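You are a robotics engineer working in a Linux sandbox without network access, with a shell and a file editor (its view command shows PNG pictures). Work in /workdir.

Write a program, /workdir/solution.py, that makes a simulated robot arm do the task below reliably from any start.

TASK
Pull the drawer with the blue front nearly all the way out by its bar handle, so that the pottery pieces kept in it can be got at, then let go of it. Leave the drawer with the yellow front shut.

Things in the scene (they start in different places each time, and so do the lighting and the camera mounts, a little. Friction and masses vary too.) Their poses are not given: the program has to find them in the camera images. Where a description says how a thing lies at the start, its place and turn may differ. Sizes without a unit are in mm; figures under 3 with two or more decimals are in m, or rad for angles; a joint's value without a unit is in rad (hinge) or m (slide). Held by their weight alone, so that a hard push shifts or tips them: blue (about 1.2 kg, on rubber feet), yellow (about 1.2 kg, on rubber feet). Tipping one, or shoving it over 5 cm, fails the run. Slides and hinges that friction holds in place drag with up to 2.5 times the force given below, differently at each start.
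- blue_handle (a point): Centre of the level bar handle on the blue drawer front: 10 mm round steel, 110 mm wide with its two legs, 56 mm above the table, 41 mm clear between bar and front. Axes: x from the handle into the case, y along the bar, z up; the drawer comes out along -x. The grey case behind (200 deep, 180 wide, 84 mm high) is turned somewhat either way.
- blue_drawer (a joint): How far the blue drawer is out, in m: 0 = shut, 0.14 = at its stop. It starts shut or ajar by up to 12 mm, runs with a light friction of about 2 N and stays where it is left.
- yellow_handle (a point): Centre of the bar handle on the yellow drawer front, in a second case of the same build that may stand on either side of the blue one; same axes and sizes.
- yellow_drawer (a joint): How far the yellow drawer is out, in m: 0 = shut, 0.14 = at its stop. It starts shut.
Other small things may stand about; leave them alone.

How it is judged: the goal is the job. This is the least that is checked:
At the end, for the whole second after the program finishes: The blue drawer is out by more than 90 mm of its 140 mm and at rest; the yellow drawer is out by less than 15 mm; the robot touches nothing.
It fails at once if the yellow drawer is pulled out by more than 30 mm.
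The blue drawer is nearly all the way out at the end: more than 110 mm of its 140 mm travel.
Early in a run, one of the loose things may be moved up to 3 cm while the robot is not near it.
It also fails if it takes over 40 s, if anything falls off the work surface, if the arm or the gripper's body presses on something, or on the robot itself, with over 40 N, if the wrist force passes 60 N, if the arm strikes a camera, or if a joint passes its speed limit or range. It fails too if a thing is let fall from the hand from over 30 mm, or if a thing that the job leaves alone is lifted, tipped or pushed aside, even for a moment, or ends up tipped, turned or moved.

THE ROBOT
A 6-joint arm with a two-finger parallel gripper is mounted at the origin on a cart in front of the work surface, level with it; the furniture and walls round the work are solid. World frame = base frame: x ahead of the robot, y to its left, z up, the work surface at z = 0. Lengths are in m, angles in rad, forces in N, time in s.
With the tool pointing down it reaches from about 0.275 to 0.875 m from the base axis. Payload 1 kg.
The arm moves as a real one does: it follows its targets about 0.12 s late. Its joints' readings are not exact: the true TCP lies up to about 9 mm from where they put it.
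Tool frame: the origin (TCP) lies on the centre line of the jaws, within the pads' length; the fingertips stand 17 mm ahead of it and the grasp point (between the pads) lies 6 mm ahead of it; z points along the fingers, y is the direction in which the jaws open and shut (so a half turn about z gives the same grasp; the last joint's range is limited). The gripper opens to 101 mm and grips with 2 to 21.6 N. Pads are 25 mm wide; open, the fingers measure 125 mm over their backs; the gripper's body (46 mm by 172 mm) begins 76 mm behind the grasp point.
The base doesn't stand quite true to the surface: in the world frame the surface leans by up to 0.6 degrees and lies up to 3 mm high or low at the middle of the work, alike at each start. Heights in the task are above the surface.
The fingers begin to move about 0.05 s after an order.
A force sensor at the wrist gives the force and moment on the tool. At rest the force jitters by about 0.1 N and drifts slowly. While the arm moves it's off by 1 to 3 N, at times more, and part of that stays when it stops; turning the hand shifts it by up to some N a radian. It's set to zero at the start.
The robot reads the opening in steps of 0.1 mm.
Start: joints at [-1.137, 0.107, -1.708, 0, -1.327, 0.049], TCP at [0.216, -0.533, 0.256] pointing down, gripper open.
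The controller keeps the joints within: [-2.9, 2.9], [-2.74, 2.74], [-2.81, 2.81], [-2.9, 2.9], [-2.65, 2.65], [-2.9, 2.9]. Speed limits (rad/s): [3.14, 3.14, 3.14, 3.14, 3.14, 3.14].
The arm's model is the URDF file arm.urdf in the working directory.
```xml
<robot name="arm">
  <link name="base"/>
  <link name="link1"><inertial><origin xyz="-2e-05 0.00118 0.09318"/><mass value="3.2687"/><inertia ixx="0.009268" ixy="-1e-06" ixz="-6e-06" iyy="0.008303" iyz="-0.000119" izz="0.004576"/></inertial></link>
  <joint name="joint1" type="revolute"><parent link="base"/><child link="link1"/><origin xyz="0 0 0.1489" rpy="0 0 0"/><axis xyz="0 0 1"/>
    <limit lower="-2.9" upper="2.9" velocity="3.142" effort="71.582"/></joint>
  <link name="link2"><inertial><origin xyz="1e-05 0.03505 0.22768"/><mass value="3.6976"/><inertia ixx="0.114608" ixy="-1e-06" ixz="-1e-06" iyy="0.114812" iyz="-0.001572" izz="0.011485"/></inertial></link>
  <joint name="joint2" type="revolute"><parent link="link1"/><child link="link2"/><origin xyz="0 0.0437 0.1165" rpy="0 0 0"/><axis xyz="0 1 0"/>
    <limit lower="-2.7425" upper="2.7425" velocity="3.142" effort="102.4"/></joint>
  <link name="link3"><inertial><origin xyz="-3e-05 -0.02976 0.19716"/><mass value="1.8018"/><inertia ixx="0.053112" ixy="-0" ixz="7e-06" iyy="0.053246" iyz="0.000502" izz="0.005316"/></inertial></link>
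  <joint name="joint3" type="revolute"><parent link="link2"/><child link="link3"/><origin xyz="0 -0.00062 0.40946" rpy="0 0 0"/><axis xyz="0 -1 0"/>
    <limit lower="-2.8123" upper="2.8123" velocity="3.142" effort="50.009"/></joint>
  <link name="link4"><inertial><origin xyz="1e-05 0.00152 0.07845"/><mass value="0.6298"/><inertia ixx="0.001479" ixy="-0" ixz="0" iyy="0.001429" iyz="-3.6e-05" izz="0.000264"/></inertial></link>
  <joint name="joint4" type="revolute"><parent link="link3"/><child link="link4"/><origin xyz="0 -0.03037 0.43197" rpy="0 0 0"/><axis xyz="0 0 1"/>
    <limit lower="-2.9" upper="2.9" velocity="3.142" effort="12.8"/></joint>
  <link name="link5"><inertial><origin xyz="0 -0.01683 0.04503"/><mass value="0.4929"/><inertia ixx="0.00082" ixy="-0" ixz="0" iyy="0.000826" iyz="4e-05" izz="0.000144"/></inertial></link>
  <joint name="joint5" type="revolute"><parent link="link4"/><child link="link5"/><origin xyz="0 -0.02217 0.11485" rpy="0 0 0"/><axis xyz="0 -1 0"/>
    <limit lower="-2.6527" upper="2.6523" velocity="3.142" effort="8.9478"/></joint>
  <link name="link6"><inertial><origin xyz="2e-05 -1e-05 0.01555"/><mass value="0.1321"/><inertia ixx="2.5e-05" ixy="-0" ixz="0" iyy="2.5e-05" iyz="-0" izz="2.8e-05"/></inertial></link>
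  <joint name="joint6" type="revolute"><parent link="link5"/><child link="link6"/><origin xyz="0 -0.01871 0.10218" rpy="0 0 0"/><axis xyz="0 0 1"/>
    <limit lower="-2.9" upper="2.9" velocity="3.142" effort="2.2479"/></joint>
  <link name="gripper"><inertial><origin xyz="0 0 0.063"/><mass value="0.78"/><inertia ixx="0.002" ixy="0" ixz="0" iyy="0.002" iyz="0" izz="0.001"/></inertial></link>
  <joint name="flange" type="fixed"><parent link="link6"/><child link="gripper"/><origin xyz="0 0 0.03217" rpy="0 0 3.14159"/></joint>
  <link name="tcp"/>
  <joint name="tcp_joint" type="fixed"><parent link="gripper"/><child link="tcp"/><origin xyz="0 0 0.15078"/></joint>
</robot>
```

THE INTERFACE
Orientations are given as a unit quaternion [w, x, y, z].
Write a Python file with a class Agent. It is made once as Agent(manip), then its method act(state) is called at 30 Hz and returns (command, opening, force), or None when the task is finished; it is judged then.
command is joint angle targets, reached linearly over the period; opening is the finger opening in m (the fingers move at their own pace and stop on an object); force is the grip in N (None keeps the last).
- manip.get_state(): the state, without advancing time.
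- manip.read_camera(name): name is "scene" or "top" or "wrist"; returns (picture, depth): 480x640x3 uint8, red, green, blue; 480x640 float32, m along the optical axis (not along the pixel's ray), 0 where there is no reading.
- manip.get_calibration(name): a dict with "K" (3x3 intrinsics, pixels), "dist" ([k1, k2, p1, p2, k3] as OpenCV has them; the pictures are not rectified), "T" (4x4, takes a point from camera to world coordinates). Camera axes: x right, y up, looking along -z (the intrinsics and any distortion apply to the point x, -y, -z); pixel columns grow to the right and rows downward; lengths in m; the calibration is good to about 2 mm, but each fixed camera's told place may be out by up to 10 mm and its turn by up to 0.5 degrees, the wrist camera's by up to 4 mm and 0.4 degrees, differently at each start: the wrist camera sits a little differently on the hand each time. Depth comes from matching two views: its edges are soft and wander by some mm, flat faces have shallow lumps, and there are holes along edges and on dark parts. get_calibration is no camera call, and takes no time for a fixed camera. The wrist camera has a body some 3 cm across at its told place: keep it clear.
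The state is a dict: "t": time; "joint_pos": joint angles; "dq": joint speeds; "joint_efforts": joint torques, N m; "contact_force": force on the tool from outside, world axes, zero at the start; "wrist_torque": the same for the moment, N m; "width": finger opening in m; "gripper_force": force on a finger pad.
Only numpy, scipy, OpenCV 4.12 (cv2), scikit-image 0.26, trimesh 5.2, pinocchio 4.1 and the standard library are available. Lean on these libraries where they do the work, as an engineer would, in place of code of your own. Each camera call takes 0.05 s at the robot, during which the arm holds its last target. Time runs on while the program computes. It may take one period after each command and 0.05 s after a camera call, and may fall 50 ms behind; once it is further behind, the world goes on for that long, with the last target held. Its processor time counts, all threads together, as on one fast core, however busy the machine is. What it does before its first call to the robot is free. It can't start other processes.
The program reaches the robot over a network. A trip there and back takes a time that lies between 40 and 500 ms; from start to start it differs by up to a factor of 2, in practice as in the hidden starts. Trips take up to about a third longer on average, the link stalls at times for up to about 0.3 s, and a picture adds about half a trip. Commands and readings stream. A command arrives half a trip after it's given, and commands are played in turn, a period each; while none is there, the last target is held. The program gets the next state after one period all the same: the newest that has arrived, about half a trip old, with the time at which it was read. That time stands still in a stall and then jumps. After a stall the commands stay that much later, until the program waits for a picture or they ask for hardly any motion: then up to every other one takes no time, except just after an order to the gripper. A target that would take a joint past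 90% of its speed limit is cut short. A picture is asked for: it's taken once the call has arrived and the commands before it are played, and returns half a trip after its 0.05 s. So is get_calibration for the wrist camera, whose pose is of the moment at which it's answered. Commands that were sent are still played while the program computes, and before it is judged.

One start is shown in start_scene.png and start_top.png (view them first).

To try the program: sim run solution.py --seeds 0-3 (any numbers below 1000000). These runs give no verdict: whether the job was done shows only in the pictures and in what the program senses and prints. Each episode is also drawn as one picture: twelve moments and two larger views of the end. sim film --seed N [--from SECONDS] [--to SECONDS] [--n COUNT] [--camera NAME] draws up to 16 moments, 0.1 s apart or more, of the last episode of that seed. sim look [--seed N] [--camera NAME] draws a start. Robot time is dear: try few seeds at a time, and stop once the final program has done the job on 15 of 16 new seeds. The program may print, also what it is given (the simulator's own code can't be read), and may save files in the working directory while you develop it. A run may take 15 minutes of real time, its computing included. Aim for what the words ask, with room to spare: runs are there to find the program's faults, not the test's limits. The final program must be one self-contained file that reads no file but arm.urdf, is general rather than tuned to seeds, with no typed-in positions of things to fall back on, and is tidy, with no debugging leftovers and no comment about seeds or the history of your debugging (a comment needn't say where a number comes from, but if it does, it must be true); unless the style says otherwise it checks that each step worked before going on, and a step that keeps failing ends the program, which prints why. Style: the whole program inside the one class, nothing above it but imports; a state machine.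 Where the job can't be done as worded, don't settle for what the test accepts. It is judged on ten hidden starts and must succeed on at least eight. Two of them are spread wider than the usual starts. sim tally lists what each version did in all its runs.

View /workdir/start_scene.png

View /workdir/start_top.png

```bash
cd /workdir; ls -la; sim --help; sim run --help; sim look --help; nproc
```

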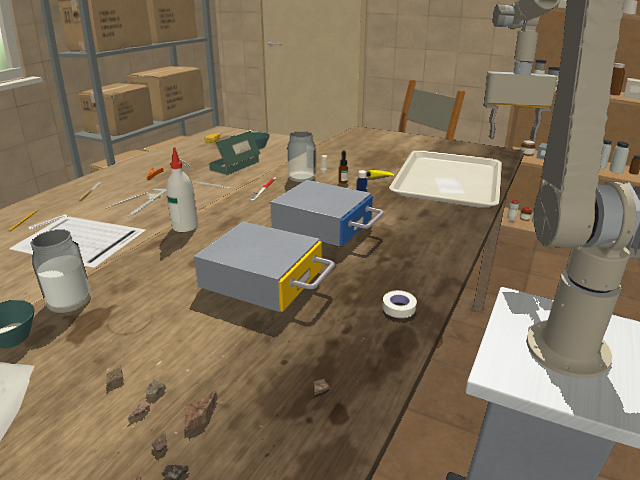

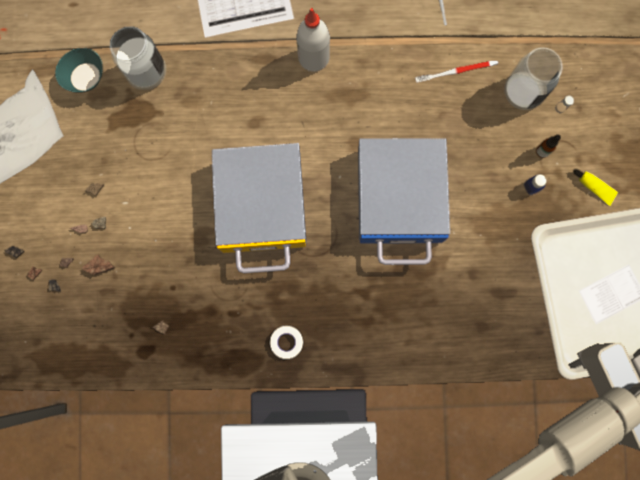

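```text
total 792
drwxr-xr-x  3 agent agent   4096 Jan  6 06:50 .
drwxr-xr-x 23 root  root    4096 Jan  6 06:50 ..
-rw-r--r--  1 agent agent   3043 Jan  1  1970 arm.urdf
drwxr-xr-x  2 agent agent   4096 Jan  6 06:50 pics
-rw-r--r--  1 agent agent 450278 Jan  1  1970 start_scene.png
-rw-r--r--  1 agent agent 342338 Jan  1  1970 start_top.png
usage: sim [-h] {run,look,film,tally} ...

positional arguments:
  {run,look,film,tally}

options:
  -h, --help            show this help message and exit
usage: sim run [-h] [--seeds SEEDS] [--film] program

positional arguments:
  program

options:
  -h, --help     show this help message and exit
  --seeds SEEDS
  --film
usage: sim look [-h] [--seed SEED] [--camera CAMERA]

options:
  -h, --help       show this help message and exit
  --seed SEED
  --camera CAMERA
4
```

```bash
cd /workdir; for s in 1 2 3 4 5 6; do sim look --seed $s --camera top; done; sim look --seed 1 --camera wrist; ls pics
cat > probe.py <<'E'
import numpy as np, pickle, time
class Agent:
    def __init__(s, manip):
        s.m=manip; s.n=0
    def act(s, st):
        d={'st':st}
        for c in ('top','scene','wrist'):
            d[c]=s.m.read_camera(c)+(s.m.get_calibration(c),)
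            print(c,d[c][2], s.m.get_state()['t'])
        print(st)
        pickle.dump(d,open('probe_%d.pkl'%(time.time()*10%1e6),'wb'))
        return None
E
sim run probe.py --seeds 0-1; ls
```

```text
picture: /workdir/pics/look_1.png
picture: /workdir/pics/look_2.png
picture: /workdir/pics/look_3.png
picture: /workdir/pics/look_4.png
picture: /workdir/pics/look_5.png
picture: /workdir/pics/look_6.png
picture: /workdir/pics/look_7.png
look_1.png
look_2.png
look_3.png
look_4.png
look_5.png
look_6.png
look_7.png
seed 0: ran (1.91 s)
  peaks (forces smoothed over 0.04 s; joint_speed as a share of its limit): {'wrist_N': 0.49, 'joint_speed': 0.01}
  printed:
    top {'K': array([[650.57485046,   0.        , 325.35807591],
           [  0.        , 650.57485046, 238.33716207],
           [  0.        ,   0.        ,   1.        ]]), 'dist': array([-0.12643191,  0.        ,  0.        ,  0.        ,  0.        ]), 'T': array([[-2.29505101e-04,  9.87147226e-01, -1.59813332e-01,
             3.43512232e-01],
           [-9.99984181e-01, -1.12470403e-03, -5.51109837e-03,
            -5.88835613e-02],
           [-5.62000816e-03,  1.59809539e-01,  9.87131869e-01,
             1.36165665e+00],
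           [ 0.00000000e+00,  0.00000000e+00,  0.00000000e+00,
             1.00000000e+00]])} 0.1333
    scene {'K': array([[468.43702239,   0.        , 318.93348778],
           [  0.        , 468.43702239, 238.43718093],
           [  0.        ,   0.        ,   1.        ]]), 'dist': array([-0.11644087,  0.        ,  0.        ,  0.        ,  0.        ]), 'T': array([[-0.90231104,  0.18169583, -0.39092379,  0.10790521],
           [-0.43034751, -0.43270166,  0.79219335,  0.74335348],
           [-0.02521514,  0.88303788,  0.46862383,  0.54677415],
           [ 0.        ,  0.        ,  0.        ,  1.        ]])} 0.3083
    wrist {'K': array([[498.43695842,   0.        , 335.17335747],
           [  0.        , 498.43695842, 233.73808126],
           [  0.        ,   0.        ,   1.        ]]), 'dist': array([-0.0383498,  0.       ,  0.       ,  0.       ,  0.       ]), 'T': array([[-0.9273236 ,  0.35527708,  0.11768235,  0.22558386],
           [-0.37425769, -0.8790574 , -0.2952783 , -0.61081756],
           [-0.00145607, -0.31786206,  0.94813585,  0.37116729],
           [ 0.        ,  0.        ,  0.        ,  1.        ]])} 0.5667
    {'t': 0.0, 'joint_pos': array([-1.13703438,  0.11629732, -1.72197006,  0.00261126, -1.32668628,
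            0.04898066]), 'dq': array([ 0.00141936,  0.01354369, -0.02113881,  0.0041571 , -0.00562679,
            0.00035499]), 'joint_efforts': array([-6.96053811e-02, -1.63054586e+01,  1.35942752e+01, -6.07752924e-01,
           -9.59624012e-02,  1.42889091e-03]), 'contact_force': array([0., 0., 0.]), 'wrist_torque': array([-5.88790292e-05, -8.28446752e-04,  5.01136056e-04]), 'gripper_force': 0.0, 'width': 0.10069700000000001}
seed 1: ran (2.01 s)
  peaks (forces smoothed over 0.04 s; joint_speed as a share of its limit): {'wrist_N': 0.49, 'joint_speed': 0.01}
  printed:
    top {'K': array([[650.57485046,   0.        , 325.35807591],
           [  0.        , 650.57485046, 238.33716207],
           [  0.        ,   0.        ,   1.        ]]), 'dist': array([-0.12643191,  0.        ,  0.        ,  0.        ,  0.        ]), 'T': array([[-0.01899873,  0.99054533, -0.1358639 ,  0.33834195],
           [-0.99980115, -0.01964553, -0.00342133, -0.06800668],
           [-0.0060581 ,  0.13577189,  0.9907216 ,  1.35392808],
           [ 0.        ,  0.        ,  0.        ,  1.        ]])} 0.1583
    scene {'K': array([[468.43702239,   0.        , 318.93348778],
           [  0.        , 468.43702239, 238.43718093],
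           [  0.        ,   0.        ,   1.        ]]), 'dist': array([-0.11644087,  0.        ,  0.        ,  0.        ,  0.        ]), 'T': array([[-0.88209201,  0.21546303, -0.41891452,  0.12580685],
           [-0.47098568, -0.42090054,  0.77525172,  0.76291484],
           [-0.00928326,  0.88114608,  0.472753  ,  0.54576009],
           [ 0.        ,  0.        ,  0.        ,  1.        ]])} 0.3583
    wrist {'K': array([[498.43695842,   0.        , 335.17335747],
           [  0.        , 498.43695842, 233.73808126],
           [  0.        ,   0.        ,   1.        ]]), 'dist': array([-0.0383498,  0.       ,  0.       ,  0.       ,  0.       ]), 'T': array([[-0.92732007,  0.35540127,  0.11733467,  0.22560925],
           [-0.37426686, -0.87944099, -0.29412219, -0.610992  ],
           [-0.00134248, -0.31665989,  0.9485382 ,  0.37188018],
           [ 0.        ,  0.        ,  0.        ,  1.        ]])} 0.6583
    {'t': 0.0, 'joint_pos': array([-1.13702303,  0.11630772, -1.72198588,  0.00259996, -1.32668308,
            0.04901066]), 'dq': array([ 1.02392661e-06,  1.45435223e-02, -2.08363042e-02,  4.92536379e-03,
           -1.67999752e-03,  2.14460962e-03]), 'joint_efforts': array([-6.88288321e-02, -1.63101544e+01,  1.35960475e+01, -6.07221121e-01,
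           -9.20052801e-02,  3.33122369e-03]), 'contact_force': array([0., 0., 0.]), 'wrist_torque': array([0.00960217, 0.00640108, 0.0036182 ]), 'gripper_force': 0.0, 'width': 0.10069700000000001}
2 run
arm.urdf
pics
probe.py
probe_183043.pkl
probe_183064.pkl
start_scene.png
start_top.png
```

```bash
cd /workdir; python -c "
import cv2,numpy as np,pickle,glob
im=[cv2.imread('pics/look_%d.png'%i) for i in range(1,8)]
print([i.shape for i in im])
cv2.imwrite('m.png',np.vstack([np.hstack(im[:3]),np.hstack(im[3:6])]))
d=pickle.load(open(sorted(glob.glob('probe_*.pkl'))[0],'rb'))
r=[]
for c in ('top','scene','wrist'):
    p,z,_=d[c]; lo,hi=np.percentile(z[z>0],[3,80]); v=cv2.applyColorMap(np.clip((z-lo)/(hi-lo)*255,0,255).astype('u1'),cv2.COLORMAP_JET); v[z==0]=0
    r.append(np.vstack([p[...,::-1],v]))
cv2.imwrite('m2.png',np.hstack(r))
"
```

View /workdir/m.png

View /workdir/m2.png

```text
[(480, 640, 3), (480, 640, 3), (480, 640, 3), (480, 640, 3), (480, 640, 3), (480, 640, 3), (480, 640, 3)]
```

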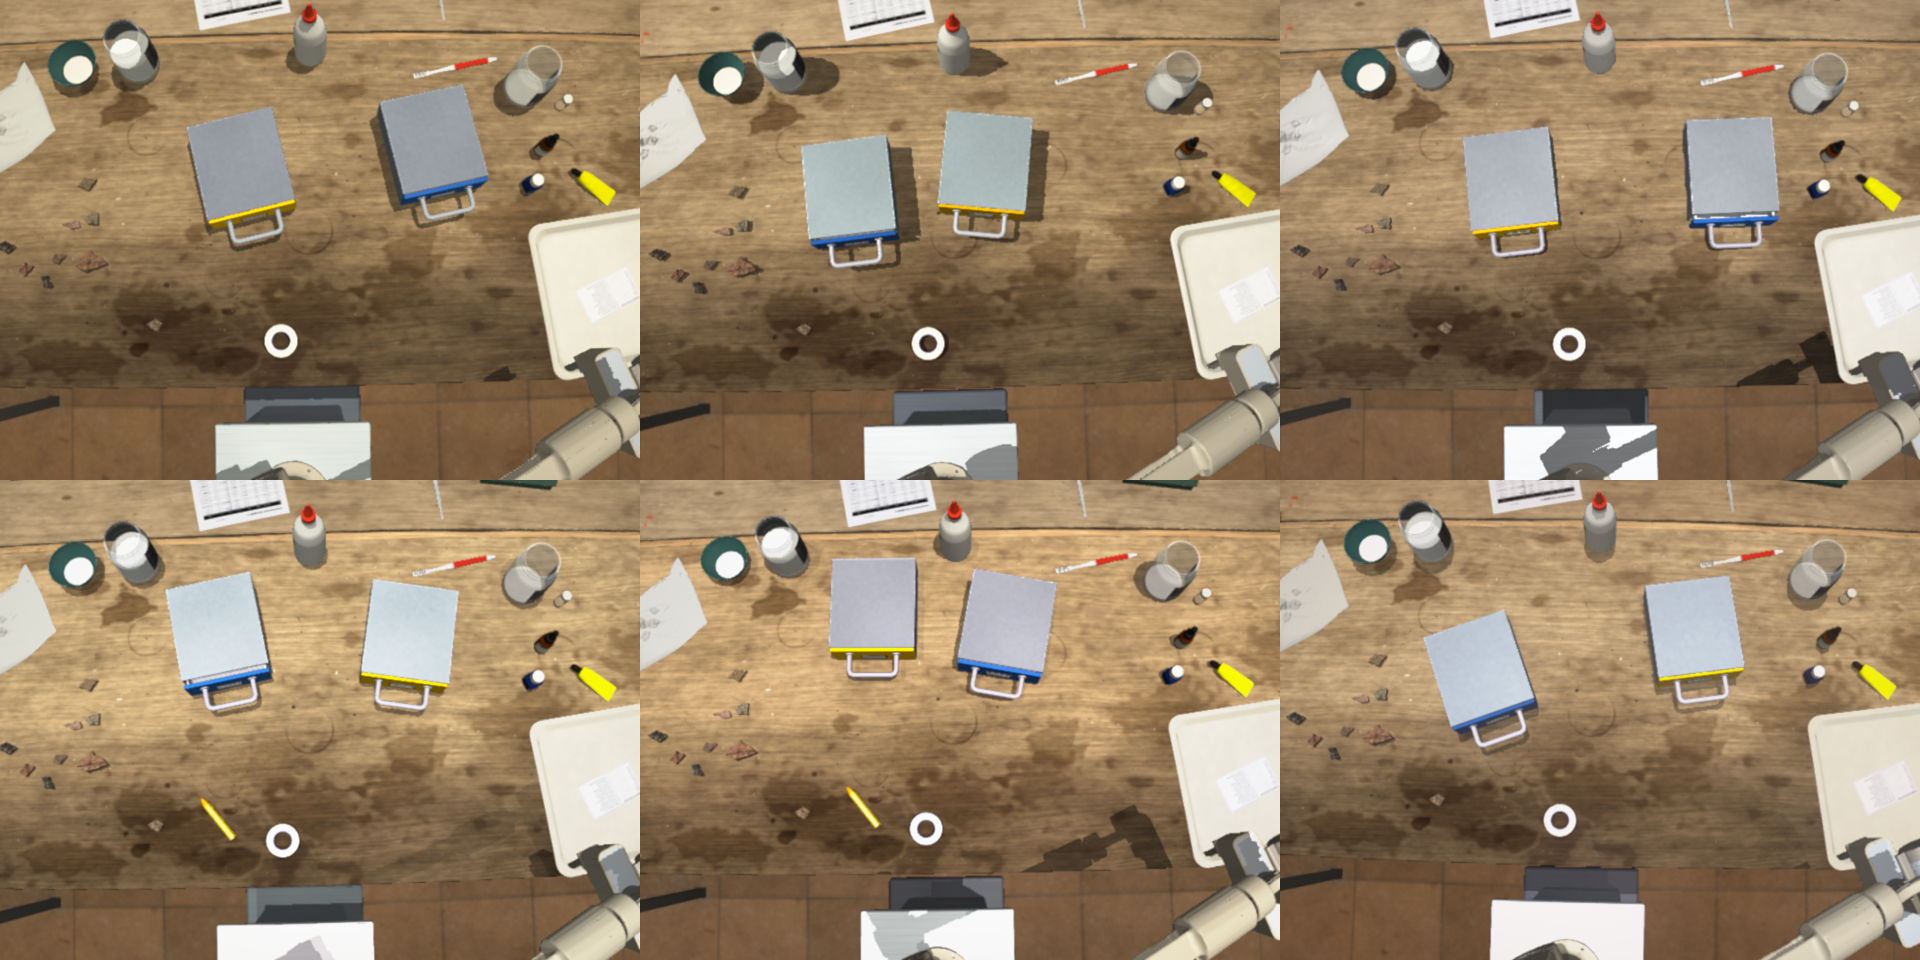

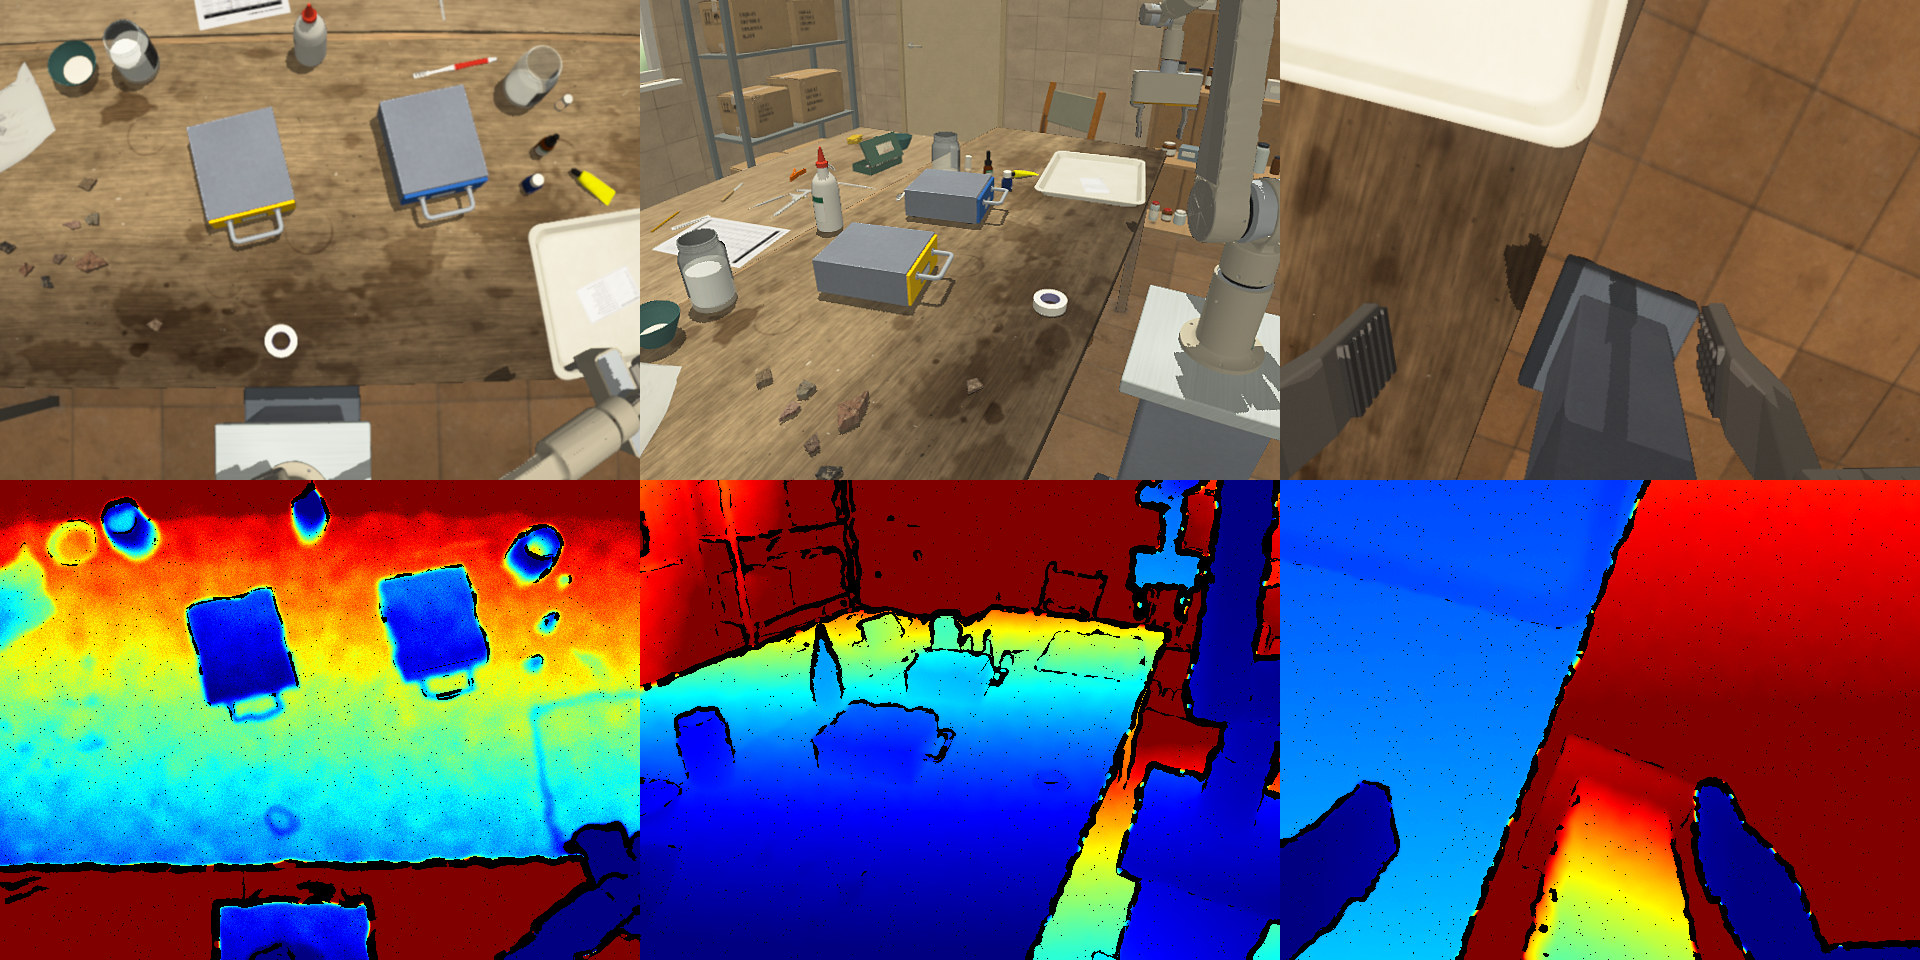

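```bash
cd /workdir; cat > an.py <<'E'
import cv2,numpy as np,pickle,glob,pinocchio as pin
np.set_printoptions(precision=4,suppress=True)
m=pin.buildModelFromUrdf('arm.urdf');dd=m.createData();f=m.getFrameId('tcp')
def fk(q):
    pin.framesForwardKinematics(m,dd,np.array(q));return dd.oMf[f].homogeneous.copy()
def cloud(z,c):
    u,v=np.meshgrid(np.arange(640.),np.arange(480.))
    n=cv2.undistortPoints(np.stack([u,v],-1).reshape(-1,1,2),c['K'],c['dist']).reshape(480,640,2)
    p=np.stack([n[...,0]*z,-n[...,1]*z,-z],-1)
    return p@c['T'][:3,:3].T+c['T'][:3,3]
if __name__=='__main__':
  print(fk([-1.137, 0.107, -1.708, 0, -1.327, 0.049]))
  r=[]
  for fn in sorted(glob.glob('probe_*.pkl')):
    d=pickle.load(open(fn,'rb'))
    T=fk(d['st']['joint_pos']);print(T);print(np.linalg.inv(T)@d['wrist'][2]['T'])
    p,z,c=d['top'];P=cloud(z,c)
    h=cv2.applyColorMap(np.clip((P[...,2]+.02)/.13*255,0,255).astype('u1'),cv2.COLORMAP_JET)
    r.append(cv2.resize(np.hstack([p[70:290,170:510,::-1],h[70:290,170:510]]),None,fx=2.8,fy=2.8,interpolation=cv2.INTER_NEAREST))
    print(np.percentile(P[280:320,200:450,2],[5,50,95]),np.percentile(P[150:170,400:440,2],[5,50,95]))
    p,z,c=d['wrist'];P=cloud(z,c);L=(P[(z>0)&(z<.2)]-T[:3,3])@T[:3,:3]
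    for s in (1,-1):
      for zz in np.arange(-.05,.025,.01):
        k=(L[:,1]*s>0)&(abs(L[:,2]-zz)<.002)
        if k.sum()>10:print(s,round(zz,3),np.percentile(L[k,1],[2,98]),np.percentile(L[k,0],[2,98]))
  cv2.imwrite('m.png',np.vstack(r))
E
python an.py
```

View /workdir/m.png

```text
[[ 0.3754 -0.9269 -0.0002  0.2158]
 [-0.9269 -0.3754  0.0004 -0.5329]
 [-0.0004  0.     -1.      0.2552]
 [ 0.      0.      0.      1.    ]]
[[ 0.3746 -0.9271 -0.0075  0.2139]
 [-0.9269 -0.3747  0.0223 -0.5271]
 [-0.0235 -0.0014 -0.9997  0.2424]
 [ 0.      0.      0.      1.    ]]
[[-0.0005  0.9557  0.2943  0.0791]
 [ 1.      0.0005  0.0001  0.0204]
 [-0.      0.2943 -0.9557 -0.1314]
 [ 0.      0.      0.      1.    ]]
[-0.0131 -0.0064  0.0012] [0.0675 0.0722 0.0774]
1 -0.05 [0.0516 0.0688] [0.0018 0.0119]
1 -0.04 [0.0527 0.0686] [-0.0075  0.0119]
1 -0.03 [0.0519 0.0624] [-0.0126  0.012 ]
1 -0.02 [0.0496 0.0598] [-0.0148  0.012 ]
1 -0.01 [0.0467 0.0623] [-0.0164  0.0116]
1 0.0 [0.0466 0.0685] [-0.0294  0.0113]
1 0.01 [0.0475 0.0624] [-0.042  0.011]
1 0.02 [0.049  0.0867] [-0.0477  0.0075]
-1 -0.03 [-0.0606 -0.0573] [-0.0129  0.0107]
-1 -0.02 [-0.0641 -0.0556] [-0.0153  0.011 ]
-1 -0.01 [-0.0651 -0.0526] [-0.0141  0.011 ]
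-1 0.0 [-0.0655 -0.0523] [-0.0166  0.0112]
-1 0.01 [-0.0691 -0.0528] [-0.0164  0.0109]
-1 0.02 [-0.0835 -0.0564] [-0.0268  0.0073]
[[ 0.3747 -0.9271 -0.0075  0.2139]
 [-0.9269 -0.3747  0.0223 -0.5271]
 [-0.0235 -0.0014 -0.9997  0.2424]
 [ 0.      0.      0.      1.    ]]
[[-0.0005  0.9553  0.2955  0.0789]
 [ 1.      0.0005  0.0002  0.0204]
 [ 0.0001  0.2955 -0.9553 -0.1307]
 [ 0.      0.      0.      1.    ]]
[0.0003 0.0071 0.0149] [0.0044 0.0877 0.0944]
1 -0.05 [0.0558 0.0658] [0.0014 0.0108]
1 -0.04 [0.0568 0.0753] [-0.0073  0.0107]
1 -0.03 [0.0559 0.0649] [-0.0127  0.0104]
1 -0.02 [0.0538 0.0652] [-0.0188  0.0109]
1 -0.01 [0.0511 0.0638] [-0.0164  0.0104]
1 0.0 [0.0508 0.0668] [-0.0202  0.0103]
1 0.01 [0.0508 0.068 ] [-0.0338  0.0106]
1 0.02 [0.0521 0.0709] [-0.0372  0.0063]
-1 -0.04 [-0.0559 -0.0541] [-0.009   0.0055]
-1 -0.03 [-0.059  -0.0531] [-0.0135  0.0103]
-1 -0.02 [-0.0607 -0.0515] [-0.0167  0.0108]
-1 -0.01 [-0.0585 -0.0489] [-0.0147  0.0104]
-1 0.0 [-0.0642 -0.0485] [-0.0195  0.0106]
-1 0.01 [-0.0652 -0.0492] [-0.0251  0.0105]
-1 0.02 [-0.0852 -0.0524] [-0.0435  0.0068]
```

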